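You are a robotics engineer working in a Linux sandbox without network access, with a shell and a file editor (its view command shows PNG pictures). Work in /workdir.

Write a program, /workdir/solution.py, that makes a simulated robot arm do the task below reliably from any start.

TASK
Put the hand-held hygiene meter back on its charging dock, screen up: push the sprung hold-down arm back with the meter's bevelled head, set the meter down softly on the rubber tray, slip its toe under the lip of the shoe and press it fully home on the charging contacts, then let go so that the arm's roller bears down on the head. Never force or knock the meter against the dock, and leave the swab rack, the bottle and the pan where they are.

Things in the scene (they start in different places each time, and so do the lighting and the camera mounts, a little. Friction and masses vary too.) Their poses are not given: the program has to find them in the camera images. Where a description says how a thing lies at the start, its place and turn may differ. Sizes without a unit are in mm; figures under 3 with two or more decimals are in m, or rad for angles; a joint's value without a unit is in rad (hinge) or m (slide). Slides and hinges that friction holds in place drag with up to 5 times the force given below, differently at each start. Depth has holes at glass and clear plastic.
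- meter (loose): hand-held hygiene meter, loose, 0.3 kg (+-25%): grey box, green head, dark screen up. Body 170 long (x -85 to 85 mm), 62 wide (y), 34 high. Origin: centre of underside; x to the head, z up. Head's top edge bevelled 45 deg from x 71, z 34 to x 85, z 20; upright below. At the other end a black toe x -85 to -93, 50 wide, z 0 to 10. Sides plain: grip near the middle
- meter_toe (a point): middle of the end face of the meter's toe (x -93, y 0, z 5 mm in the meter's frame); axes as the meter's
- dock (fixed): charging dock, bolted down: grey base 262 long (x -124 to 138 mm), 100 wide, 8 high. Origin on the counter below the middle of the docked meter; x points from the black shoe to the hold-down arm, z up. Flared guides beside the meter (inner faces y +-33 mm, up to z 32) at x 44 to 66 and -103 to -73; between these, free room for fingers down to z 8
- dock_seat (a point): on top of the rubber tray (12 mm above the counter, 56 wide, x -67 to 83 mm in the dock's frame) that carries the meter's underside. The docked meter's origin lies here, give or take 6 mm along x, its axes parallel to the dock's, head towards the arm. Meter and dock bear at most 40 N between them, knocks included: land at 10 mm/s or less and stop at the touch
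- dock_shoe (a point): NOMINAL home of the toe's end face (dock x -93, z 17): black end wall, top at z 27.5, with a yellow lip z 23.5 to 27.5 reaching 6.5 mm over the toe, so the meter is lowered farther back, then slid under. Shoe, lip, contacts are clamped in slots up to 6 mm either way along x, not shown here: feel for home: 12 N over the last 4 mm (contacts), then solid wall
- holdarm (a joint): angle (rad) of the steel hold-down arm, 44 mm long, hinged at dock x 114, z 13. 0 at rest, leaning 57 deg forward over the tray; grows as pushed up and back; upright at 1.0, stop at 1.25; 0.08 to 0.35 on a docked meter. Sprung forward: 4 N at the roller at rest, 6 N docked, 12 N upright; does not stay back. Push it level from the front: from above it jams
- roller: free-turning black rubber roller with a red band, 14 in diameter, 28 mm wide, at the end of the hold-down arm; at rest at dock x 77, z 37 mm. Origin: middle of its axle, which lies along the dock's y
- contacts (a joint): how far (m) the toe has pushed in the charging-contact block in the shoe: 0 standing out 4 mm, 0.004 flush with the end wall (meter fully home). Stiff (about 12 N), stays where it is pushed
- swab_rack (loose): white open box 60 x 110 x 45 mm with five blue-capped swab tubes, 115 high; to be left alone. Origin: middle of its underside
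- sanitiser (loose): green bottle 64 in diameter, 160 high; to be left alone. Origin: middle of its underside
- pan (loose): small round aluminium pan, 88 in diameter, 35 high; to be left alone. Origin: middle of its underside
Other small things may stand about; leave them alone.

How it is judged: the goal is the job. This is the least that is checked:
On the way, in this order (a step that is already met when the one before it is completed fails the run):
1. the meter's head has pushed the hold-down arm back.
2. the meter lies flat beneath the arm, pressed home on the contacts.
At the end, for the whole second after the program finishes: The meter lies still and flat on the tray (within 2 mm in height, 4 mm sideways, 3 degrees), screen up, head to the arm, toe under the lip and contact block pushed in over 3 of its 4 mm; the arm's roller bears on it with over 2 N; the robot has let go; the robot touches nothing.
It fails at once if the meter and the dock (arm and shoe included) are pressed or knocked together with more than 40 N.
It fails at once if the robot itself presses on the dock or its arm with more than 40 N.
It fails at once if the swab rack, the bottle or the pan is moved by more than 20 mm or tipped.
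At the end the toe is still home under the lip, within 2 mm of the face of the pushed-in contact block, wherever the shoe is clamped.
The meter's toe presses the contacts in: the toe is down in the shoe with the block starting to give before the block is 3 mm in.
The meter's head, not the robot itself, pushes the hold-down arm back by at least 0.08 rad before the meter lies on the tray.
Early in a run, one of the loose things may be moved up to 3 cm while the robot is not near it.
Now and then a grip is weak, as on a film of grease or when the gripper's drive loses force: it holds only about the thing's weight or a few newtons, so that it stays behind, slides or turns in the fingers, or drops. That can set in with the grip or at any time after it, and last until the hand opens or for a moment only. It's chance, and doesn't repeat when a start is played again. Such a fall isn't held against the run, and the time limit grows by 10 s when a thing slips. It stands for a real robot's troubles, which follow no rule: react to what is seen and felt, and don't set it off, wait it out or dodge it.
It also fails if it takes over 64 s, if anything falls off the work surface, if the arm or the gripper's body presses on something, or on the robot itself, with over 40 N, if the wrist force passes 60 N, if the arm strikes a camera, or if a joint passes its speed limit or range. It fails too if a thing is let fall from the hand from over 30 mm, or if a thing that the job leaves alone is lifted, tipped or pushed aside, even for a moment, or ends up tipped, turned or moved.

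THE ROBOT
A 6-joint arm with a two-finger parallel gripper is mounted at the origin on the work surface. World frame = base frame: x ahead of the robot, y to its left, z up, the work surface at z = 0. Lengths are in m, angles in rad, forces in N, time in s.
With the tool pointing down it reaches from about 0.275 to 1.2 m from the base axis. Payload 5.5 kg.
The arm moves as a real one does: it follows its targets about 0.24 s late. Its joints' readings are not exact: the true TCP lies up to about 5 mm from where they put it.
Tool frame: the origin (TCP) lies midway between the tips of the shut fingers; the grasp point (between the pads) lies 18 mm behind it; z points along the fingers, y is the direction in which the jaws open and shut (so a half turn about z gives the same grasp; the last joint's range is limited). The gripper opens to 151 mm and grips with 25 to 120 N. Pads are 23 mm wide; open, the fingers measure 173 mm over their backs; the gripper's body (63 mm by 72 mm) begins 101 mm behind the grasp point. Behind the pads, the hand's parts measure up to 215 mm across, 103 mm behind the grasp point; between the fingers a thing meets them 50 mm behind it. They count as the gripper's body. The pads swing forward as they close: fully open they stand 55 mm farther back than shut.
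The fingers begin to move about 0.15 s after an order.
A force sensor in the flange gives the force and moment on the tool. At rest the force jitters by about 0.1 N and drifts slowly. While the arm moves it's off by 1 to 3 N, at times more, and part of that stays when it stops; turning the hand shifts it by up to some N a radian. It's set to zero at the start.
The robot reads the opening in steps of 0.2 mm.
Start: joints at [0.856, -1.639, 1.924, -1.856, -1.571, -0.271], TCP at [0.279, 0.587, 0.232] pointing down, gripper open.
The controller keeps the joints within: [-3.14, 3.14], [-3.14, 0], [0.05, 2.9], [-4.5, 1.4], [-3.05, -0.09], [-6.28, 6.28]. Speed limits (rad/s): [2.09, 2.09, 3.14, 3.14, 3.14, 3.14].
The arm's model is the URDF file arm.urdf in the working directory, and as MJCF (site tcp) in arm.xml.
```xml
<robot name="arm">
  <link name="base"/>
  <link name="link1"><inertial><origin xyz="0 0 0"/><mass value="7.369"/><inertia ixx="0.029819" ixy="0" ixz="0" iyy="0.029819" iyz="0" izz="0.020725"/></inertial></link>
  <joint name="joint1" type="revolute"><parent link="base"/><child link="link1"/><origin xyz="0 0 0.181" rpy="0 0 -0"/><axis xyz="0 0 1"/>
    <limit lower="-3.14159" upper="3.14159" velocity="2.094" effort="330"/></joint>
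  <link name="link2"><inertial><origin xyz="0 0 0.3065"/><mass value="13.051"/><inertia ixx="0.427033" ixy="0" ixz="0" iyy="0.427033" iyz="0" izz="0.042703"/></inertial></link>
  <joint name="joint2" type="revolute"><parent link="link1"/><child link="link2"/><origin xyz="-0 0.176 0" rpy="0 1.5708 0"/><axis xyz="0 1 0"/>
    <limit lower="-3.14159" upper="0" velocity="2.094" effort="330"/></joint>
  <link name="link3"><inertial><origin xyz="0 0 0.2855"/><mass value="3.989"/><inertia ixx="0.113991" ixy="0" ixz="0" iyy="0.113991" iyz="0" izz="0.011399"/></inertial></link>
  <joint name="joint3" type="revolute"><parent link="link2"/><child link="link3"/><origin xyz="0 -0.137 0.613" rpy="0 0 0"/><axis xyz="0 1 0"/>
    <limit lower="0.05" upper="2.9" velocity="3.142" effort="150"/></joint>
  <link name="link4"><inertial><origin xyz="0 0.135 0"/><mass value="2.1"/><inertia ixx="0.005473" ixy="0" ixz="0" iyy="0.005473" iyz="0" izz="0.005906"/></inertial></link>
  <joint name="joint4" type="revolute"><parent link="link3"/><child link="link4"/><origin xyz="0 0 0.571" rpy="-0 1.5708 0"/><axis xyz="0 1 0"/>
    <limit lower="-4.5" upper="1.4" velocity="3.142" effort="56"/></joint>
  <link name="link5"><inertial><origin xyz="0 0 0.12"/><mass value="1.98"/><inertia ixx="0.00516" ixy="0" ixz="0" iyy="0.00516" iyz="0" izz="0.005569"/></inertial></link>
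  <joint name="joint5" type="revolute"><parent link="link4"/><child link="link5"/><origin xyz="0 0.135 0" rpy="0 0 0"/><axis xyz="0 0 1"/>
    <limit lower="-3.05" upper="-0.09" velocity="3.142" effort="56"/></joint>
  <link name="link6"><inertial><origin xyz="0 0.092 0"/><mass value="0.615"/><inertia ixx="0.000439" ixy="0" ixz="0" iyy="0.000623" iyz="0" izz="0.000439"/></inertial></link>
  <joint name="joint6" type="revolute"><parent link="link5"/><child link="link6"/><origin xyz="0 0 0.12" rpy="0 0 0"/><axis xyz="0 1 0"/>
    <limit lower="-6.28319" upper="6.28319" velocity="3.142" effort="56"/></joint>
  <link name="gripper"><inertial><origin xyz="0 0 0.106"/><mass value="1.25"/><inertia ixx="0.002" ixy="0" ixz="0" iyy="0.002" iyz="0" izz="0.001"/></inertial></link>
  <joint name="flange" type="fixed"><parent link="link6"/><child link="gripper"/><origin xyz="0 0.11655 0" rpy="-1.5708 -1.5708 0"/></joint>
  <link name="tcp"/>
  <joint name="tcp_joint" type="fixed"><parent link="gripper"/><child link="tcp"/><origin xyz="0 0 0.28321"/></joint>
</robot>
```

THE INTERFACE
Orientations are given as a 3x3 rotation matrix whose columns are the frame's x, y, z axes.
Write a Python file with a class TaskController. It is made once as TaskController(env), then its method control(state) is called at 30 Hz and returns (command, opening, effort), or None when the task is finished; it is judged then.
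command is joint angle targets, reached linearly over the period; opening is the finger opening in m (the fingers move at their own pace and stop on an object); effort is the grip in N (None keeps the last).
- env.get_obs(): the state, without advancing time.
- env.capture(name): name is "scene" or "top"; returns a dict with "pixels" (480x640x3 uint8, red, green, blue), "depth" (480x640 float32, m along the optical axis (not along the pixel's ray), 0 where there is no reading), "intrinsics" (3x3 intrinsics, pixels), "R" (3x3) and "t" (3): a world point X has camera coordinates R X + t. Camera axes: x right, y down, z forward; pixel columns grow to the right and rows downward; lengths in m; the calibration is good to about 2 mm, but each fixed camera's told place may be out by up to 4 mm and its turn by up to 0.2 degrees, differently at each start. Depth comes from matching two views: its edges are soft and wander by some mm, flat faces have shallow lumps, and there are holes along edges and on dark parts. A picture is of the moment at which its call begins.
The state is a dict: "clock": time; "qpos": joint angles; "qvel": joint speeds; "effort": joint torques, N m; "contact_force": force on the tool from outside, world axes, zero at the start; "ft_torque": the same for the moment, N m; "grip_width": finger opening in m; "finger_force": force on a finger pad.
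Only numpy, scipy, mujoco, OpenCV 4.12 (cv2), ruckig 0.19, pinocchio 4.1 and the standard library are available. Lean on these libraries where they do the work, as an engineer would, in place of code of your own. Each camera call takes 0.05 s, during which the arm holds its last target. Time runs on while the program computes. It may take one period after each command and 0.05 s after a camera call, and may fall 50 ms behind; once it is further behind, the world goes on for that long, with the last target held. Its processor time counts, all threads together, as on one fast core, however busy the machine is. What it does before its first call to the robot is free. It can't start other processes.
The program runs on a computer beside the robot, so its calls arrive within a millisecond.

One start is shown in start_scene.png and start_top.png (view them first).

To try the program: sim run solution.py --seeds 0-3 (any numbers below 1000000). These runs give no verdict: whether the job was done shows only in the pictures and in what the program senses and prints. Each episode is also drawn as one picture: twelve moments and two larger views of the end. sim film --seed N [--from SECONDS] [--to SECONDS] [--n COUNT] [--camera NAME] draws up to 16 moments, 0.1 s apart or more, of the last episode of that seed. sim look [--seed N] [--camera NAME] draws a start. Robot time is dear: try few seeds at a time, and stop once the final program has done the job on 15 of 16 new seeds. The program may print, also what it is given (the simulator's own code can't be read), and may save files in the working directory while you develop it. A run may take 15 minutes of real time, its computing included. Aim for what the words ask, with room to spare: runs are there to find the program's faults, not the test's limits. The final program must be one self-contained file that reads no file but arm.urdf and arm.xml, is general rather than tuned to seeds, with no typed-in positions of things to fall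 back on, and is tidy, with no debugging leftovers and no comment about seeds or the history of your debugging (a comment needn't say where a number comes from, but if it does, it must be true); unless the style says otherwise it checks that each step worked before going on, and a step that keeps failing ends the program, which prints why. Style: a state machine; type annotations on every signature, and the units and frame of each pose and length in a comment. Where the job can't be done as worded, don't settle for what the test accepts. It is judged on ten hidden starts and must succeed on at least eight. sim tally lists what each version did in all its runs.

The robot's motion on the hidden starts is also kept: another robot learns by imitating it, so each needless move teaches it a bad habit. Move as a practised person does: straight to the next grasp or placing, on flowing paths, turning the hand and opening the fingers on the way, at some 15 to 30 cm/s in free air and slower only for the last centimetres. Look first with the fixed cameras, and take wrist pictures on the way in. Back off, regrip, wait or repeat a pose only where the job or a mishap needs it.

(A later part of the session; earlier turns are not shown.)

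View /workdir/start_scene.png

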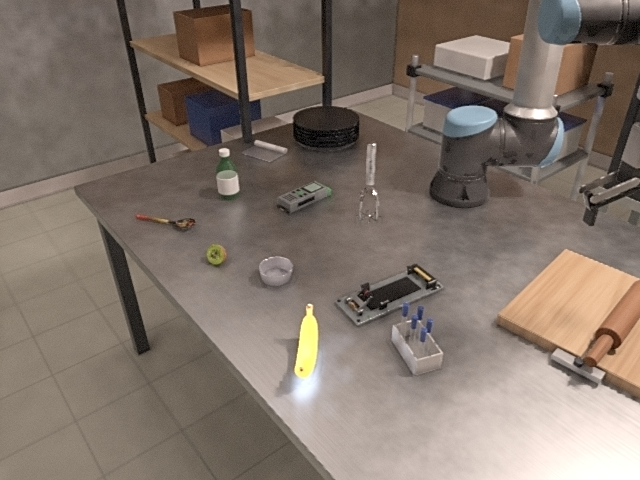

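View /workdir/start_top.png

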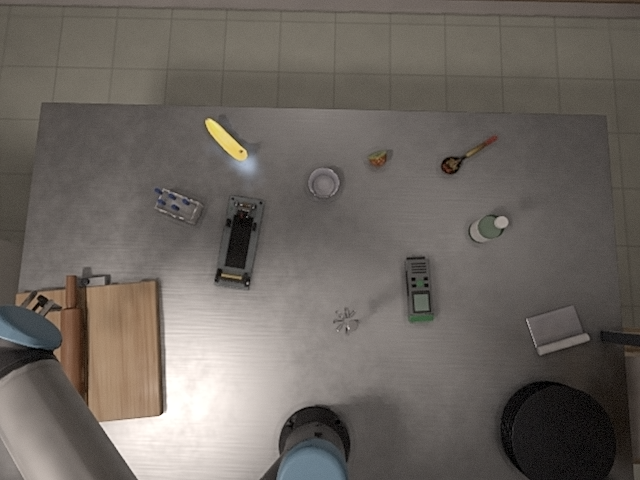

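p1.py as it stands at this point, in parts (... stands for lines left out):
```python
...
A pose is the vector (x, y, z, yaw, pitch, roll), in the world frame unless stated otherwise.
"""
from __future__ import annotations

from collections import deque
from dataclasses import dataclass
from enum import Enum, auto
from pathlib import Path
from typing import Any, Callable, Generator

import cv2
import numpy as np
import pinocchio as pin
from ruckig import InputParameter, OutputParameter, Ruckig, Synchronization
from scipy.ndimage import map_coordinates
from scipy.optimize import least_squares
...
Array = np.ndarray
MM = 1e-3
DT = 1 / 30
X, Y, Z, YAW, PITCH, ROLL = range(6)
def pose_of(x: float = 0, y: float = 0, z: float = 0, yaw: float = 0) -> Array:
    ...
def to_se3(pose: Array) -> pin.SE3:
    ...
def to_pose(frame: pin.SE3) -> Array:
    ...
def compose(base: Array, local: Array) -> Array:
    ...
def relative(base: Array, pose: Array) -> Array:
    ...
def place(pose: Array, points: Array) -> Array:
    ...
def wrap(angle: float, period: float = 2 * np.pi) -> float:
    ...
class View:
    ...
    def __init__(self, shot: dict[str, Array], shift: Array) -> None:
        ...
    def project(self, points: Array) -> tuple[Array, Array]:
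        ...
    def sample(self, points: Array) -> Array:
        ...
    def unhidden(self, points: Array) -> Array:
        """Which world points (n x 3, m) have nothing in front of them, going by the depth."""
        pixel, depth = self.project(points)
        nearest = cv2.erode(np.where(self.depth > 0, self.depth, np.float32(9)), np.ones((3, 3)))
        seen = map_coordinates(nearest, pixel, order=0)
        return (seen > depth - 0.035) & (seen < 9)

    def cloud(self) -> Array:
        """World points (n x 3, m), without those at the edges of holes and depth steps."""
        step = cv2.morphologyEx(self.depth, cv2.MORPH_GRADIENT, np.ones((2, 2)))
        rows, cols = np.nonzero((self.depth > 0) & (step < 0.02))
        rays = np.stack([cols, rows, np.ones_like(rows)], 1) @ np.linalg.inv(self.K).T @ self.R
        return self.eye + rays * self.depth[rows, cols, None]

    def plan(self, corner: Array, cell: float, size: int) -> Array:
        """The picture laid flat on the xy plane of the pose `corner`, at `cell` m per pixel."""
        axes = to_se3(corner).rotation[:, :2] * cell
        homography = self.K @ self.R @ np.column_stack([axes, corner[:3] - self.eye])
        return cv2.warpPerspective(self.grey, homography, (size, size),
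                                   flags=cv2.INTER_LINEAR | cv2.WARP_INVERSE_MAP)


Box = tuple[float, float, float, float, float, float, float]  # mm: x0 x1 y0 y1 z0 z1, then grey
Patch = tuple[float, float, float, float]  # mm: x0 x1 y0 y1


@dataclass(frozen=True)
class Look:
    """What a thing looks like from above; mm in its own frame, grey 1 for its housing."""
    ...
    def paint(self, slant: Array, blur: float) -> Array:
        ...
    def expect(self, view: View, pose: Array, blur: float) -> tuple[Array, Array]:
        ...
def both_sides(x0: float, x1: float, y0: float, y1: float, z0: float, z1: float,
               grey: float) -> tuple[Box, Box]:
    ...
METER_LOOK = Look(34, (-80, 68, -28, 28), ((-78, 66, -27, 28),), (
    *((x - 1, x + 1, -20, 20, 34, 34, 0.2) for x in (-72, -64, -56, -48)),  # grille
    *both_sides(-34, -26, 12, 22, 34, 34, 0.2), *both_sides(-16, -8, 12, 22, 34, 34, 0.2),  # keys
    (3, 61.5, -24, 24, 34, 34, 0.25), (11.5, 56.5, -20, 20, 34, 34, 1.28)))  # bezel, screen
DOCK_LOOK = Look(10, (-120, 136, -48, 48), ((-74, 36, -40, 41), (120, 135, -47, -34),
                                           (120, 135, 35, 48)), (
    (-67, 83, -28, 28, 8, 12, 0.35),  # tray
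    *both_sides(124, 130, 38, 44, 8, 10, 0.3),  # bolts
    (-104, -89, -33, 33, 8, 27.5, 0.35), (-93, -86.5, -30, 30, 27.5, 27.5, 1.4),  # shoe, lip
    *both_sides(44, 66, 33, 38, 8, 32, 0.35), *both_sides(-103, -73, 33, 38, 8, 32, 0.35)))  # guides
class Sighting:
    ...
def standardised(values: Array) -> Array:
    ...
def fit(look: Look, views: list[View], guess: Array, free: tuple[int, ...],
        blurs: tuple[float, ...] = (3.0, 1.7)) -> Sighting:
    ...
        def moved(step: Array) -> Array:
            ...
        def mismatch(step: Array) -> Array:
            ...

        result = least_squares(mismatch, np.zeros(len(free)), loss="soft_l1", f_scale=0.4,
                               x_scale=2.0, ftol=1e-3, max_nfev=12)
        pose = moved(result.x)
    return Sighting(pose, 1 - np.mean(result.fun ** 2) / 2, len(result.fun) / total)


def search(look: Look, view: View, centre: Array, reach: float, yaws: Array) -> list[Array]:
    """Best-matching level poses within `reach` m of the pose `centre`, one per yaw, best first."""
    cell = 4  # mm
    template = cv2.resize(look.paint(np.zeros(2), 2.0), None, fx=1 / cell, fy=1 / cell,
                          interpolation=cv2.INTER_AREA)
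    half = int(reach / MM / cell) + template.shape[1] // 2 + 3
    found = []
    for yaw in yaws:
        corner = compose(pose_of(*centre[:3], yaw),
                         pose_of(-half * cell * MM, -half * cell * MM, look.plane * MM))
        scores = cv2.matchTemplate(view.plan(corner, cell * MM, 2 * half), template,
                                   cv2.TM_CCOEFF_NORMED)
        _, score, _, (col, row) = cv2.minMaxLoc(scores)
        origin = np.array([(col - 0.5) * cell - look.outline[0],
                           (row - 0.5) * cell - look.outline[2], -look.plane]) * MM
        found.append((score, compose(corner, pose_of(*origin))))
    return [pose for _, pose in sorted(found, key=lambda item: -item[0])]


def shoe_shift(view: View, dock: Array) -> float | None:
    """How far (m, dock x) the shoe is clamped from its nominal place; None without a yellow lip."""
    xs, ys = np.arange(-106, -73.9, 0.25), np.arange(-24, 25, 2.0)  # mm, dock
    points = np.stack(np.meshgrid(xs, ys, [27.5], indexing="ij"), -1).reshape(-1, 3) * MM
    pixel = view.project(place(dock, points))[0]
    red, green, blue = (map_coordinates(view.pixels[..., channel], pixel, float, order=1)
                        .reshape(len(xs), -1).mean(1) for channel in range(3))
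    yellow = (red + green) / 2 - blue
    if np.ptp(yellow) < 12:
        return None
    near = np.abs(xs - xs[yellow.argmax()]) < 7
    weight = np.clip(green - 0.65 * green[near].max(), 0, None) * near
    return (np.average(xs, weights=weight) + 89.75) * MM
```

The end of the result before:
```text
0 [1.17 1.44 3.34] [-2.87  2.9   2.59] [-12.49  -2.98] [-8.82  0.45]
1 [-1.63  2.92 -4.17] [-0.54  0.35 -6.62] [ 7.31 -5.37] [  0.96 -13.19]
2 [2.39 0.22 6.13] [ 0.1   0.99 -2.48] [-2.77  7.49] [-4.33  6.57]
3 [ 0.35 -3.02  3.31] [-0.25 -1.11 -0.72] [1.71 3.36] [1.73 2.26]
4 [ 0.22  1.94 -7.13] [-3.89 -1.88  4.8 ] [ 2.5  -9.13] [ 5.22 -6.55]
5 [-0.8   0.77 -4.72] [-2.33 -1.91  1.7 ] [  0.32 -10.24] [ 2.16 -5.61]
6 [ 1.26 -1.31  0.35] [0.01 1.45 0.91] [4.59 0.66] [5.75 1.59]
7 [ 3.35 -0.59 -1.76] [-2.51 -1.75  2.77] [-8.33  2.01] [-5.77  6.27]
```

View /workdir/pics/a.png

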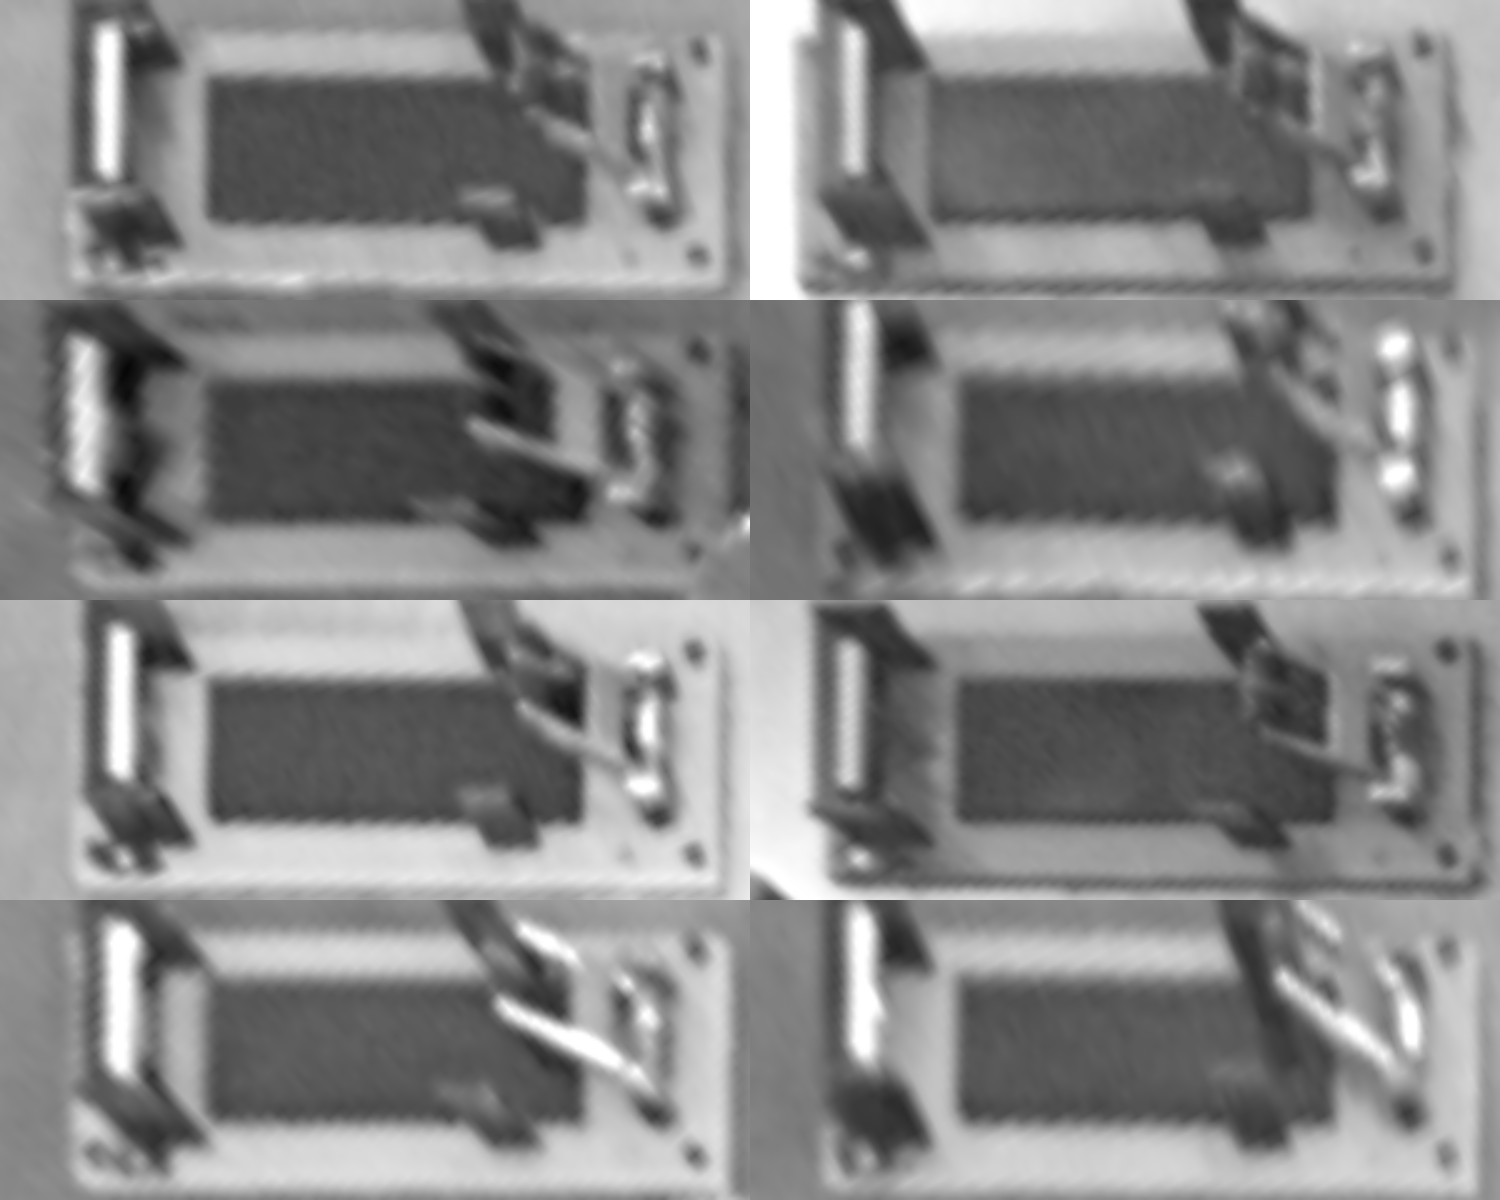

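```bash
cd /workdir; python3 - <<'E'
s=open('p1.py').read()
a=s.index('    def cloud(self)');b=s.index('Box = tuple')
s=s[:a]+'''    @cached_property
    def points(self) -> Array:
        """World point (m) of each pixel; NaN in holes and at steps in the depth."""
        step = cv2.morphologyEx(self.depth, cv2.MORPH_GRADIENT, np.ones((2, 2)))
        depth = np.where((self.depth > 0) & (step < 0.02), self.depth, np.nan)
        rows, cols = np.indices(depth.shape)
        rays = np.stack([cols, rows, np.ones_like(rows)], -1) @ (np.linalg.inv(self.K).T @ self.R)
        return self.eye + rays * depth[..., None]

    def flatten(self, image: Array, corner: Array, cell: float, size: int) -> Array:
        """`image` laid flat on the xy plane of the pose `corner`, at `cell` m per pixel."""
        axes = to_se3(corner).rotation[:, :2] * cell
        homography = self.K @ self.R @ np.column_stack([axes, corner[:3] - self.eye])
        return cv2.warpPerspective(image, homography, (size, size),
                                   flags=cv2.INTER_LINEAR | cv2.WARP_INVERSE_MAP)


'''+s[b:]
s=s.replace('from pathlib','from functools import cached_property\nfrom pathlib')
a=s.index('def search(');b=s.index('def shoe_shift')
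s=s[:a]+'''def find(look: Look, view: View, centre: Array, reach: float, yaws: Array) -> Sighting:
    """The best level pose within about `reach` m of the pose `centre`, trying the given yaws."""
    cell = 4  # mm
    eye = to_se3(centre).actInv(view.eye)
    slant = eye[:2] / eye[2] if len(yaws) == 1 else np.zeros(2)
    template = cv2.resize(look.paint(slant, 2.0), None, fx=1 / cell, fy=1 / cell,
                          interpolation=cv2.INTER_AREA)
    height, width = template.shape
    half = int(reach / MM / cell) + width // 2 + 3
    rise = view.points[..., Z] - centre[Z] - look.plane * MM
    on_level = ((rise > -0.018) & (rise < 0.035)).astype(np.float32)
    candidates = []
    for yaw in yaws:
        corner = compose(pose_of(*centre[:3], yaw),
                         pose_of(-half * cell * MM, -half * cell * MM, look.plane * MM))
        scores = cv2.matchTemplate(view.flatten(view.grey, corner, cell * MM, 2 * half), template,
                                   cv2.TM_CCOEFF_NORMED)
        level = cv2.blur(view.flatten(on_level, corner, cell * MM, 2 * half), (width, height),
                         anchor=(0, 0))[:scores.shape[0], :scores.shape[1]]
        _, score, _, (col, row) = cv2.minMaxLoc(scores * (level > 0.5))
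        origin = np.array([(col - 0.5) * cell - look.outline[0],
                           (row - 0.5) * cell - look.outline[2], -look.plane]) * MM
        candidates.append((score, compose(corner, pose_of(*origin))))
    guesses = [pose for _, pose in sorted(candidates, key=lambda item: -item[0])[:4]]
    if len(guesses) == 1:
        guesses += [compose(guesses[0], pose_of(x)) for x in (-0.008, 0.008)]
    return max((fit(look, [view], guess, (X, Y, YAW)) for guess in guesses),
               key=lambda sighting: sighting.match)


'''+s[b:]
open('p1.py','w').write(s)
E
cat > p2.py <<'E'


# ---------------------------------------------------------------- motion

class Hand:
    """Moves the TCP along jerk-limited paths. Its pose is level when the fingers point down."""

    def __init__(self, joints: Array) -> None:
        beside = Path(globals().get("__file__", "")).with_suffix("").parent / "arm.urdf"
        self.model = pin.buildModelFromUrdf(str(beside if beside.exists() else "arm.urdf"))
        self.data = self.model.createData()
        self.tcp = self.model.getFrameId("tcp")
        self.tool = to_se3(np.array([0, 0, 0, 0, 0, np.pi]))  # tool frame in the hand's frame
        self.joints = np.array(joints, float)  # rad, last command
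        self.planner, self.plan, self.out = Ruckig(6, DT), InputParameter(6), OutputParameter(6)
        self.plan.synchronization = Synchronization.Phase
        self.plan.current_position = self.locate(self.joints)
        self.aim(self.pose, 0.1)

    @property
    def pose(self) -> Array:
        """The commanded pose; its yaw is not wrapped."""
        return np.array(self.plan.current_position)

    @property
    def target(self) -> Array:
        return np.array(self.plan.target_position)

    def locate(self, joints: Array) -> Array:
        pin.framesForwardKinematics(self.model, self.data, np.asarray(joints))
        return to_pose(self.data.oMf[self.tcp] * self.tool.inverse())

    def swap_fingers(self) -> None:
        """Describe the same hand by a frame that is turned by half a turn."""
        self.tool = to_se3(pose_of(yaw=np.pi)) * self.tool

    def aim(self, target: Array, speed: float, accel: float = 0.9) -> None:
        """Head for the pose `target` at up to `speed` m/s and `accel` m/s^2."""
        target = target.copy()
        target[YAW] = self.pose[YAW] + wrap(target[YAW] - self.pose[YAW])
        way = np.abs(target - self.pose)[:3] + 1e-9
        speed *= way.max() / np.linalg.norm(way)
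        self.plan.target_position = target
        self.plan.max_velocity = [speed] * 3 + [1.7, 0.5, 0.5]
        self.plan.max_acceleration = [accel] * 3 + [4.0, 2.0, 2.0]
        self.plan.max_jerk = [8 * accel] * 3 + [25.0, 15.0, 15.0]

    def jump(self, pose: Array) -> None:
        """Command `pose` at once and stay there: for steps of a few mm, made by feel."""
        pose = pose.copy()
        pose[YAW] = self.pose[YAW] + wrap(pose[YAW] - self.pose[YAW])
        self.plan.current_position = self.plan.target_position = pose
        self.plan.current_velocity = self.plan.current_acceleration = [0.0] * 6

    def step(self) -> Array:
        """Advance one period; the joint angles (rad) to command."""
        self.planner.update(self.plan, self.out)
        self.out.pass_to_input(self.plan)
        goal = to_se3(self.pose) * self.tool
        for _ in range(3):
            jacobian = pin.computeFrameJacobian(self.model, self.data, self.joints, self.tcp)
            pin.framesForwardKinematics(self.model, self.data, self.joints)
            error = pin.log6(self.data.oMf[self.tcp].actInv(goal)).vector
            self.joints = self.joints + np.linalg.solve(jacobian, error)
        return self.joints
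E
cat > x1.py <<'E'

import pickle,os
class TaskController:
    def __init__(s,env):
        s.env=env;s.st=env.get_obs();s.hand=Hand(s.st['qpos']);s.open=.15;s.g=s.run();s.log=[];s.shots={};s.tag=''
    def shot(s,n):
        s.shots[n]=(s.env.capture('top'),s.env.capture('scene'),s.hand.locate(s.st['qpos']))
    def go(s,p,v,tol=1e-6,wait=0):
        s.hand.aim(p,v)
        while np.linalg.norm((s.hand.pose-s.hand.target)*[1,1,1,.1,.1,.1])>tol: yield
        for _ in range(wait): yield
    def run(s):
        s.shot('start');top=View(s.shots['start'][0],np.zeros(3))
        yaws=np.radians(np.arange(0,360,8))
        d=find(DOCK_LOOK,top,pose_of(.55),.5,yaws);m=find(METER_LOOK,top,pose_of(.55),.5,yaws)
        print(d,m);d=d.pose;m=m.pose;s.d=d;s.m=m
        h=s.hand
        if abs(wrap(m[YAW]-h.pose[YAW]))>np.pi/2: h.swap_fingers();h.jump(h.locate(h.joints))
        s.open=.105
        yield from s.go(compose(m,pose_of(z=.17)),.3,.05)
        s.shot('above')
        s.tag='down'
        yield from s.go(compose(m,pose_of(z=.004)),.2,wait=10)
        s.tag='close';s.open=.04
        for _ in range(40): yield
        s.shot('grasp');s.tag='lift'
        yield from s.go(compose(m,pose_of(z=.1)),.2,.03)
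        s.tag='carry'
        yield from s.go(compose(d,pose_of(-.03,z=.1)),.3,.03)
        s.tag='hover'
        yield from s.go(compose(d,pose_of(-.03,z=.05)),.15,wait=20)
        s.shot('hover')
        s.tag='step';h.jump(h.pose+[0,0,.002,0,0,0])
        for _ in range(25): yield
    def control(s,st):
        s.st=st
        try: next(s.g)
        except StopIteration:
            pickle.dump(dict(log=s.log,shots=s.shots,d=s.d,m=s.m),open('/workdir/data/x_%d.pkl'%round(s.d[0]*1e3),'wb'));return None
        q=s.hand.step();s.log.append((s.tag,st,s.hand.pose,s.hand.locate(st['qpos'])))
        return q,s.open,100
E
cat p1.py p2.py x1.py > dev.py; sim run dev.py --seeds 0-1; ls data pics
```

```text
seed 0: ran (11.93 s, 0.57 s of it while the program computed)
  peaks (forces smoothed over 0.04 s; joint_speed as a share of its limit): {'wrist_N': 18.35, 'joint_speed': 0.67}
  printed:
    Sighting(pose=array([ 0.48796081,  0.24866346,  0.        , -0.39002093,  0.        ,
            0.        ]), match=np.float32(0.980504), share=1.0) Sighting(pose=array([ 0.70585153, -0.05831797,  0.        ,  1.55720504, -0.        ,
            0.        ]), match=np.float32(0.9681595), share=1.0)
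seed 1: stopped at 3.62 s: the force at the wrist passed 60 N (3.62 s, 0.31 s of it while the program computed)
  peaks (forces smoothed over 0.04 s; joint_speed as a share of its limit): {'wrist_N': 60.79, 'joint_speed': 0.25}
  printed:
    Sighting(pose=array([ 0.56990158, -0.15056242,  0.        ,  0.35906143, -0.        ,
            0.        ]), match=np.float32(0.97543925), share=1.0) Sighting(pose=array([ 0.55998934,  0.2043337 ,  0.        , -2.29334714,  0.        ,
            0.        ]), match=np.float32(0.9581066), share=1.0)
seed 0 drawn, picture: /workdir/pics/film_10_0.png
seed 1 drawn, picture: /workdir/pics/film_10_1.png
2 run
data:
s0.pkl
s1.pkl
s2.pkl
s3.pkl
s4.pkl
s5.pkl
s6.pkl
s7.pkl
texd0.012.npy
texd0.0275.npy
texm0.034.npy
x_488.pkl

pics:
a.png
d.png
dock.png
film_10_0.png
film_10_1.png
met.png
scene.png
tex.png
top.png
```

View /workdir/pics/film_10_1.png

```bash
cd /workdir; cat > a1.py <<'E'
import pickle,numpy as np,cv2,sys
np.set_printoptions(precision=2,suppress=True,linewidth=200)
D=pickle.load(open('data/x_488.pkl','rb'))
for i,(t,st,c,a) in enumerate(D['log']):
    if (t in('close','step') and i%1==0) or i%5==0: print(t,'%.2f'%st['clock'],c[:3]*1e3,(a-c)[:3]*1e3,st['contact_force'],st['ft_torque'],'%.1f %.1f'%(st['grip_width']*1e3,st['finger_force']))
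cv2.imwrite('pics/a.png',np.vstack([np.hstack([D['shots'][n][k]['pixels'][...,::-1] for n in('above','grasp','hover')]) for k in(0,1)]))
E
python3 a1.py
```

View /workdir/pics/a.png

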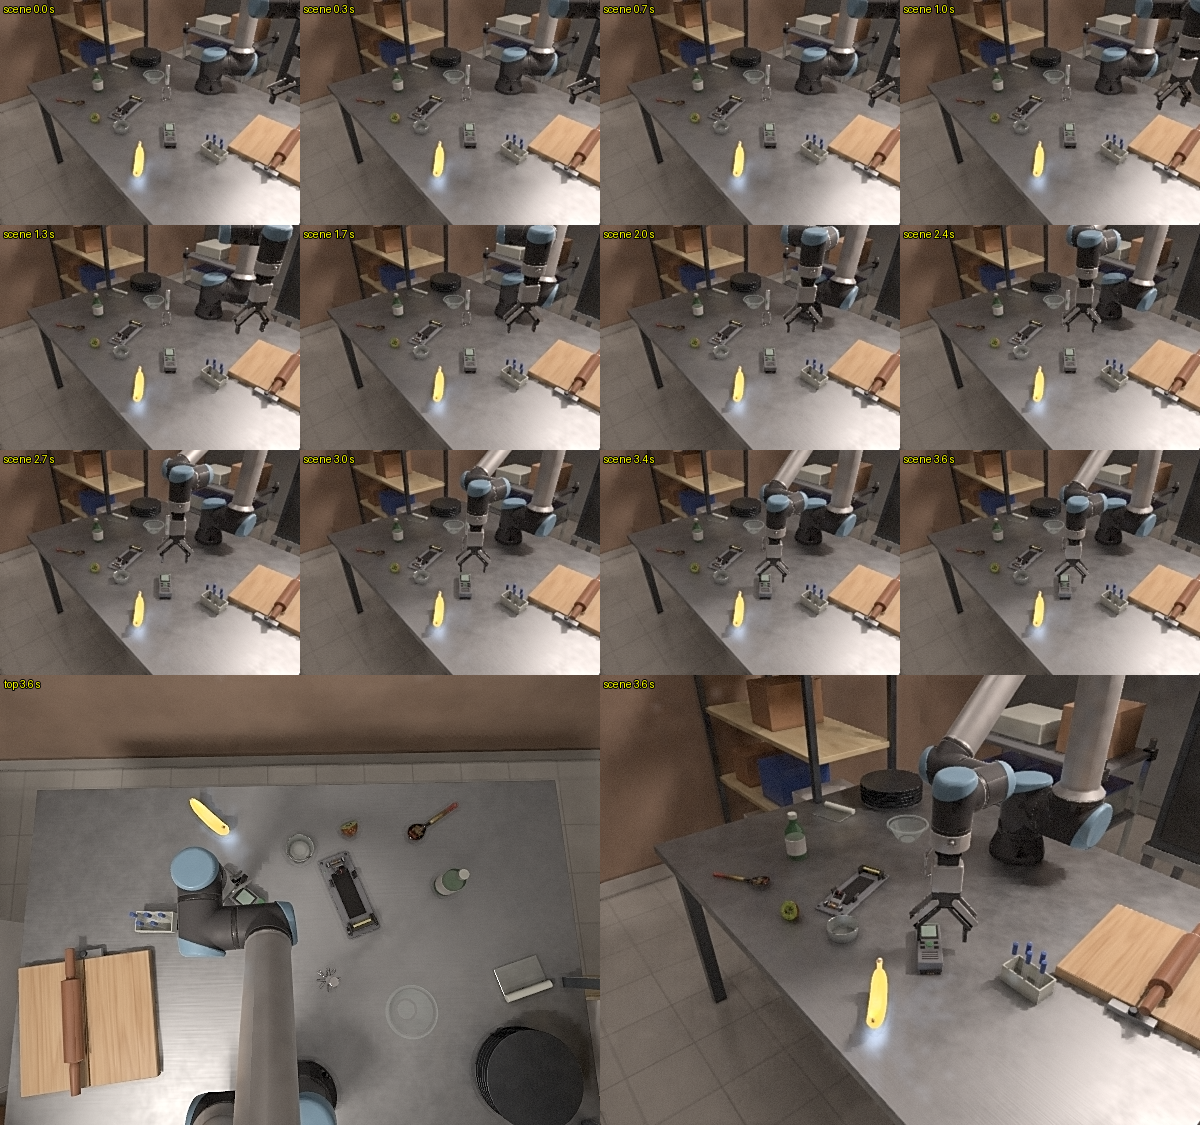

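```text
 0.00 [279.13 587.   232.  ] [-0.03  0.04  0.  ] [0. 0. 0.] [-0. -0.  0.] 150.8 0.0
 0.83 [285.12 577.95 231.13] [-5.83  8.87  0.87] [-0.31  0.37  0.73] [0.08 0.02 0.  ] 149.4 0.0
 1.00 [306.45 545.68 228.03] [-23.21  35.23   3.41] [-0.87  1.83 -0.65] [ 0.2   0.14 -0.  ] 129.5 0.0
 1.17 [333.91 504.16 224.05] [-36.06  55.32   5.37] [-1.01  1.49 -0.56] [ 0.17  0.13 -0.  ] 105.3 0.0
 1.33 [361.4  462.59 220.05] [-40.17  62.73   6.23] [-2.07  1.15 -0.37] [0.07 0.07 0.01] 105.1 0.0
 1.50 [388.89 421.02 216.06] [-41.22  65.02   6.47] [-0.83  1.98 -0.26] [0.06 0.04 0.  ] 105.1 0.0
 1.67 [416.38 379.44 212.06] [-41.48  65.75   6.49] [-0.77  0.56 -0.22] [ 0.05  0.05 -0.01] 105.1 0.0
 1.83 [443.87 337.87 208.07] [-41.56  66.06   6.47] [-1.55  0.91 -0.37] [0.04 0.06 0.  ] 105.1 0.0
 2.00 [471.36 296.3  204.07] [-41.66  66.23   6.39] [-1.81  0.43 -0.19] [0.04 0.06 0.01] 105.1 0.0
 2.17 [498.85 254.72 200.08] [-41.73  66.39   6.35] [-2.37  0.79 -0.7 ] [0.04 0.07 0.  ] 105.1 0.0
 2.33 [526.34 213.15 196.08] [-41.81  66.53   6.34] [-1.48  2.11 -0.43] [0.04 0.08 0.  ] 105.1 0.0
 2.50 [553.83 171.58 192.09] [-41.89  66.65   6.31] [-2.68  0.52 -0.57] [0.03 0.07 0.01] 105.1 0.0
 2.67 [581.32 130.01 188.09] [-41.95  66.75   6.41] [-2.57  0.92 -0.55] [0.05 0.09 0.01] 105.1 0.0
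 2.83 [608.81  88.43 184.1 ] [-42.03  66.8    6.49] [-2.21  1.37 -0.35] [0.04 0.1  0.  ] 105.1 0.0
 3.00 [636.3   46.86 180.11] [-42.09  66.82   6.58] [-3.31 -1.29  0.01] [ 0.03  0.1  -0.  ] 105.1 0.0
 3.17 [663.79   5.29 176.11] [-42.16  66.81   6.68] [-3.47  0.7  -1.2 ] [0.05 0.09 0.  ] 105.1 0.0
down 3.43 [690.03 -34.57 171.89] [-26.7   42.97   4.83] [-2.6  -1.04  0.07] [-0.24 -0.06  0.01] 105.1 0.0
down 3.60 [700.35 -56.1  155.35] [-19.74  37.18  18.08] [-4.05  0.1  -0.96] [0.   0.09 0.01] 105.1 0.0
down 3.77 [701.38 -58.32 123.93] [-7.56 16.11 38.49] [-2.81 -1.23  1.32] [-0.14  0.03  0.01] 105.1 0.0
down 3.93 [702.36 -58.32  91.78] [-2.89  4.92 47.  ] [-4.27  0.33 -0.5 ] [-0.04  0.11  0.  ] 105.1 0.0
down 4.10 [703.34 -58.32  59.63] [-1.44  1.25 49.54] [-3.17 -0.84  0.19] [-0.    0.11  0.01] 105.1 0.0
down 4.27 [704.31 -58.32  27.62] [-0.99  0.17 50.11] [-3.17 -0.7   0.13] [0.02 0.11 0.01] 105.1 0.0
down 4.43 [705.29 -58.32   6.33] [-0.93 -0.06 39.76] [-3.78  0.57 -0.18] [0.04 0.11 0.01] 105.1 0.0
down 4.60 [705.85 -58.32   4.  ] [-0.94 -0.05 16.82] [-3.17  0.49 -0.99] [0.04 0.13 0.01] 105.1 0.0
down 4.77 [705.85 -58.32   4.  ] [-0.47  0.02  5.12] [-3.92 -0.55 -0.67] [0.03 0.12 0.02] 105.1 0.0
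close 4.93 [705.85 -58.32   4.  ] [-0.16  0.01  1.45] [-3.35  0.57 -0.29] [0.04 0.12 0.01] 105.1 0.0
close 4.97 [705.85 -58.32   4.  ] [-0.13  0.01  1.13] [-3.54  0.17 -0.11] [0.03 0.12 0.01] 105.1 0.0
close 5.00 [705.85 -58.32   4.  ] [-0.1   0.01  0.87] [-3.84  0.13 -0.2 ] [0.04 0.13 0.01] 105.1 0.0
close 5.03 [705.85 -58.32   4.  ] [-0.08  0.01  0.67] [-3.71  0.01 -0.32] [0.04 0.13 0.01] 105.1 0.0
close 5.07 [705.85 -58.32   4.  ] [-0.06  0.    0.52] [-3.7  -0.17 -0.34] [0.03 0.13 0.02] 105.1 0.0
close 5.10 [705.85 -58.32   4.  ] [-0.04  0.    0.41] [-3.7  -0.09 -0.5 ] [0.02 0.11 0.01] 103.5 0.0
close 5.13 [705.85 -58.32   4.  ] [-0.03 -0.    0.32] [-3.94 -0.22 -0.45] [0.03 0.12 0.01] 98.6 0.0
close 5.17 [705.85 -58.32   4.  ] [-0.03  0.    0.24] [-4.02 -0.71 -0.38] [0.02 0.12 0.01] 93.4 0.0
close 5.20 [705.85 -58.32   4.  ] [-0.02  0.    0.19] [-4.05 -0.14 -0.64] [0.02 0.13 0.01] 88.0 0.0
close 5.23 [705.85 -58.32   4.  ] [-0.02  0.    0.14] [-3.69 -0.26  0.05] [0.02 0.13 0.01] 82.7 0.0
close 5.27 [705.85 -58.32   4.  ] [-0.01  0.    0.11] [-3.54 -0.31 -0.08] [0.02 0.12 0.02] 77.3 0.0
close 5.30 [705.85 -58.32   4.  ] [-0.01  0.    0.08] [-3.59  0.1  -0.43] [0.02 0.12 0.01] 72.1 0.0
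close 5.33 [705.85 -58.32   4.  ] [-0.03 -0.    0.06] [-12.38   0.03   1.04] [ 0.2   2.57 -0.  ] 66.8 1.4
close 5.37 [705.85 -58.32   4.  ] [-0.07  0.01  0.03] [-4.46  0.79 24.49] [ 0.26  0.01 -0.19] 61.6 16.2
close 5.40 [705.85 -58.32   4.  ] [ 0.68 -0.22  0.83] [-4.83  1.1  14.03] [ 0.39  1.17 -0.08] 58.9 104.3
close 5.43 [705.85 -58.32   4.  ] [ 0.82 -0.26  0.94] [-5.44  0.93 11.76] [ 0.32  1.26 -0.05] 58.9 106.0
close 5.47 [705.85 -58.32   4.  ] [ 0.82 -0.26  0.94] [-5.46  0.97 13.22] [ 0.38  1.29 -0.04] 58.9 105.9
close 5.50 [705.85 -58.32   4.  ] [ 0.82 -0.26  0.94] [-5.71  0.79 12.83] [ 0.39  1.3  -0.04] 58.9 105.9
close 5.53 [705.85 -58.32   4.  ] [ 0.82 -0.26  0.94] [-5.51  0.74 12.91] [ 0.4   1.32 -0.05] 58.9 105.9
close 5.57 [705.85 -58.32   4.  ] [ 0.82 -0.26  0.94] [-5.64  0.67 13.35] [ 0.4   1.32 -0.05] 58.9 105.9
close 5.60 [705.85 -58.32   4.  ] [ 0.82 -0.26  0.94] [-5.79  0.38 13.15] [ 0.39  1.34 -0.04] 58.9 105.9
close 5.63 [705.85 -58.32   4.  ] [ 0.82 -0.26  0.94] [-5.65  0.8  13.56] [ 0.39  1.34 -0.04] 58.9 105.9
close 5.67 [705.85 -58.32   4.  ] [ 0.82 -0.26  0.93] [-5.61  0.83 13.76] [ 0.4   1.35 -0.05] 58.9 105.9
close 5.70 [705.85 -58.32   4.  ] [ 0.82 -0.26  0.94] [-5.91  1.13 13.4 ] [ 0.4   1.35 -0.05] 58.9 105.9
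close 5.73 [705.85 -58.32   4.  ] [ 0.82 -0.26  0.94] [-5.5   0.83 13.97] [ 0.4   1.36 -0.05] 58.9 105.9
close 5.77 [705.85 -58.32   4.  ] [ 0.82 -0.26  0.94] [-5.57  0.87 13.15] [ 0.39  1.36 -0.05] 58.9 105.9
close 5.80 [705.85 -58.32   4.  ] [ 0.82 -0.26  0.94] [-5.71  0.98 13.28] [ 0.4   1.36 -0.04] 58.9 105.9
close 5.83 [705.85 -58.32   4.  ] [ 0.82 -0.26  0.94] [-5.62  0.92 13.33] [ 0.4   1.36 -0.05] 58.9 105.9
close 5.87 [705.85 -58.32   4.  ] [ 0.82 -0.26  0.94] [-5.62  0.96 13.72] [ 0.4   1.35 -0.04] 58.9 105.9
close 5.90 [705.85 -58.32   4.  ] [ 0.82 -0.26  0.94] [-5.65  0.95 13.6 ] [ 0.4   1.36 -0.05] 58.9 105.9
close 5.93 [705.85 -58.32   4.  ] [ 0.82 -0.26  0.94] [-5.55  1.3  13.24] [ 0.4   1.36 -0.05] 58.9 105.9
close 5.97 [705.85 -58.32   4.  ] [ 0.82 -0.26  0.94] [-5.72  0.6  13.77] [ 0.39  1.37 -0.05] 58.9 105.9
close 6.00 [705.85 -58.32   4.  ] [ 0.82 -0.26  0.94] [-5.22  0.88 13.73] [ 0.41  1.36 -0.04] 58.9 105.9
close 6.03 [705.85 -58.32   4.  ] [ 0.82 -0.26  0.94] [-5.48  0.87 13.48] [ 0.41  1.37 -0.04] 58.9 105.9
close 6.07 [705.85 -58.32   4.  ] [ 0.82 -0.26  0.94] [-5.54  0.85 13.83] [ 0.4   1.37 -0.05] 58.9 105.9
close 6.10 [705.85 -58.32   4.  ] [ 0.82 -0.26  0.94] [-5.59  1.18 13.76] [ 0.4   1.37 -0.05] 58.9 105.9
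close 6.13 [705.85 -58.32   4.  ] [ 0.82 -0.27  0.94] [-5.7   0.82 13.54] [ 0.41  1.36 -0.05] 58.9 105.9
close 6.17 [705.85 -58.32   4.  ] [ 0.82 -0.26  0.94] [-6.    0.98 13.74] [ 0.4   1.37 -0.05] 58.9 105.9
close 6.20 [705.85 -58.32   4.  ] [ 0.82 -0.27  0.94] [-5.54  0.96 13.61] [ 0.4   1.36 -0.05] 58.9 105.9
close 6.23 [705.85 -58.32   4.  ] [ 0.82 -0.26  0.94] [-5.71  0.9  13.71] [ 0.4   1.36 -0.05] 58.9 105.9
lift 6.27 [705.85 -58.32   4.04] [ 0.82 -0.26  0.89] [-5.53  0.5  13.46] [ 0.4   1.35 -0.05] 58.9 105.9
lift 6.53 [705.85 -58.32  13.09] [ 0.79 -0.25 -8.05] [-1.57 -0.67  3.57] [-0.08 -0.47  0.04] 58.9 105.9
lift 6.70 [705.85 -58.32  42.61] [ -0.57   0.19 -33.01] [-2.6   0.43 -4.93] [0.13 0.13 0.  ] 58.7 107.3
lift 6.87 [705.85 -58.32  75.76] [ -0.33   0.11 -46.59] [-3.74  0.66 -3.81] [0.14 0.13 0.01] 58.7 107.3
carry 7.03 [700.38 -52.85  97.53] [  5.58  -5.45 -39.88] [-2.53 -1.3  -3.73] [0.06 0.06 0.02] 58.7 107.3
carry 7.20 [675.56 -25.13 100.  ] [ 26.9  -29.45 -17.23] [-2.15 -0.62 -2.75] [-0.14 -0.14  0.01] 58.7 107.2
carry 7.37 [646.59  14.18 100.  ] [ 39.82 -50.57  -5.29] [-1.43 -0.79 -2.61] [-0.14 -0.06  0.02] 58.7 107.2
carry 7.53 [617.62  53.7  100.  ] [ 44.31 -58.18  -1.36] [-0.71  0.4  -3.55] [ 0.01 -0.03  0.01] 58.7 107.2
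carry 7.70 [588.65  93.21 100.  ] [ 45.72 -60.3   -0.22] [ 0.34  0.26 -4.42] [ 0.05 -0.06 -0.01] 58.7 107.2
carry 7.87 [559.68 132.73 100.  ] [ 46.19 -60.81   0.07] [ 2.66 -0.74 -2.67] [ 0.04 -0.12 -0.01] 58.7 107.2
carry 8.03 [530.71 172.24 100.  ] [ 46.36 -60.91   0.1 ] [ 4.07 -3.15 -4.  ] [-0.02 -0.19 -0.03] 58.7 107.2
carry 8.20 [501.74 211.76 100.  ] [ 46.45 -60.93   0.05] [ 4.14 -3.39 -2.77] [-0.1  -0.22 -0.05] 58.7 107.2
hover 8.37 [473.56 246.66  99.96] [ 45.74 -56.37   0.02] [ 5.46 -7.37 -3.78] [-0.16 -0.26 -0.09] 58.7 107.2
hover 8.53 [460.54 259.75  91.08] [ 30.63 -33.46   8.61] [ 5.82 -4.82 -3.75] [ 0.02 -0.13 -0.09] 58.7 107.2
hover 8.70 [460.21 260.07  69.45] [ 11.39 -11.7   24.74] [ 5.17 -7.51 -1.84] [-0.03 -0.05 -0.1 ] 58.7 107.2
hover 8.87 [460.21 260.07  51.88] [ 3.49 -3.45 27.01] [ 5.23 -7.79 -3.44] [-0.19 -0.17 -0.1 ] 58.7 107.2
hover 9.03 [460.21 260.07  50.  ] [ 0.81 -1.02 12.08] [ 5.73 -9.12 -2.9 ] [-0.29 -0.2  -0.1 ] 58.7 107.3
hover 9.20 [460.21 260.07  50.  ] [-0.09 -0.35  3.58] [ 6.13 -8.72 -3.31] [-0.29 -0.25 -0.1 ] 58.7 107.3
hover 9.37 [460.21 260.07  50.  ] [-0.25 -0.14  0.85] [ 6.67 -8.28 -3.09] [-0.29 -0.26 -0.1 ] 58.7 107.3
hover 9.53 [460.21 260.07  50.  ] [-0.28 -0.08  0.06] [ 6.48 -8.62 -3.37] [-0.31 -0.25 -0.1 ] 58.7 107.3
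step 9.70 [460.21 260.07  52.  ] [-0.29 -0.06 -2.16] [ 5.99 -8.75 -2.84] [-0.3  -0.26 -0.1 ] 58.7 107.3
step 9.83 [460.21 260.07  52.  ] [-0.29 -0.06 -2.22] [ 5.96 -8.91 -2.76] [-0.31 -0.25 -0.1 ] 58.7 107.3
step 9.87 [460.21 260.07  52.  ] [-0.3  -0.06 -2.18] [ 5.89 -8.78 -3.59] [-0.3  -0.25 -0.1 ] 58.7 107.3
step 9.90 [460.21 260.07  52.  ] [-0.33 -0.07 -2.03] [ 5.74 -8.49 -3.2 ] [-0.31 -0.24 -0.1 ] 58.7 107.3
step 9.93 [460.21 260.07  52.  ] [-0.35 -0.07 -1.8 ] [ 5.55 -8.63 -3.05] [-0.31 -0.24 -0.1 ] 58.7 107.3
step 9.97 [460.21 260.07  52.  ] [-0.34 -0.07 -1.56] [ 5.41 -9.08 -3.33] [-0.32 -0.25 -0.1 ] 58.7 107.3
step 10.00 [460.21 260.07  52.  ] [-0.3  -0.06 -1.31] [ 5.99 -9.01 -3.  ] [-0.32 -0.26 -0.1 ] 58.7 107.3
step 10.03 [460.21 260.07  52.  ] [-0.28 -0.06 -1.11] [ 5.85 -8.58 -3.36] [-0.31 -0.24 -0.1 ] 58.7 107.3
step 10.07 [460.21 260.07  52.  ] [-0.26 -0.05 -0.93] [ 5.81 -8.91 -2.91] [-0.31 -0.25 -0.1 ] 58.7 107.3
step 10.10 [460.21 260.07  52.  ] [-0.24 -0.05 -0.78] [ 5.78 -8.76 -2.75] [-0.3  -0.24 -0.1 ] 58.7 107.3
step 10.13 [460.21 260.07  52.  ] [-0.26 -0.05 -0.68] [ 6.26 -8.68 -3.23] [-0.3  -0.25 -0.1 ] 58.7 107.3
step 10.17 [460.21 260.07  52.  ] [-0.27 -0.06 -0.58] [ 5.61 -8.35 -2.88] [-0.3  -0.25 -0.1 ] 58.7 107.3
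step 10.20 [460.21 260.07  52.  ] [-0.27 -0.06 -0.51] [ 5.9  -8.69 -3.05] [-0.3  -0.25 -0.1 ] 58.7 107.3
step 10.23 [460.21 260.07  52.  ] [-0.28 -0.06 -0.45] [ 5.92 -8.62 -3.11] [-0.31 -0.25 -0.1 ] 58.7 107.3
step 10.27 [460.21 260.07  52.  ] [-0.28 -0.06 -0.41] [ 5.98 -8.37 -3.38] [-0.31 -0.25 -0.1 ] 58.7 107.3
step 10.30 [460.21 260.07  52.  ] [-0.28 -0.06 -0.37] [ 6.06 -8.83 -2.9 ] [-0.3  -0.25 -0.11] 58.7 107.3
step 10.33 [460.21 260.07  52.  ] [-0.28 -0.06 -0.35] [ 6.14 -8.55 -3.32] [-0.3  -0.24 -0.1 ] 58.7 107.3
step 10.37 [460.21 260.07  52.  ] [-0.28 -0.06 -0.32] [ 5.65 -8.63 -2.94] [-0.3  -0.24 -0.1 ] 58.7 107.3
step 10.40 [460.21 260.07  52.  ] [-0.28 -0.06 -0.3 ] [ 5.97 -8.55 -3.17] [-0.3  -0.26 -0.09] 58.7 107.3
step 10.43 [460.21 260.07  52.  ] [-0.28 -0.06 -0.29] [ 6.13 -8.89 -3.26] [-0.31 -0.25 -0.1 ] 58.7 107.3
step 10.47 [460.21 260.07  52.  ] [-0.29 -0.06 -0.28] [ 6.3  -8.35 -2.81] [-0.3  -0.25 -0.1 ] 58.7 107.3
step 10.50 [460.21 260.07  52.  ] [-0.29 -0.06 -0.27] [ 6.1  -8.4  -2.87] [-0.3  -0.25 -0.09] 58.7 107.3
step 10.53 [460.21 260.07  52.  ] [-0.28 -0.06 -0.27] [ 6.17 -8.49 -3.23] [-0.3  -0.25 -0.1 ] 58.7 107.3
step 10.57 [460.21 260.07  52.  ] [-0.29 -0.06 -0.26] [ 5.8  -8.85 -3.21] [-0.3  -0.24 -0.11] 58.7 107.3
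step 10.60 [460.21 260.07  52.  ] [-0.29 -0.06 -0.26] [ 6.41 -8.44 -2.68] [-0.3  -0.24 -0.1 ] 58.7 107.3
```

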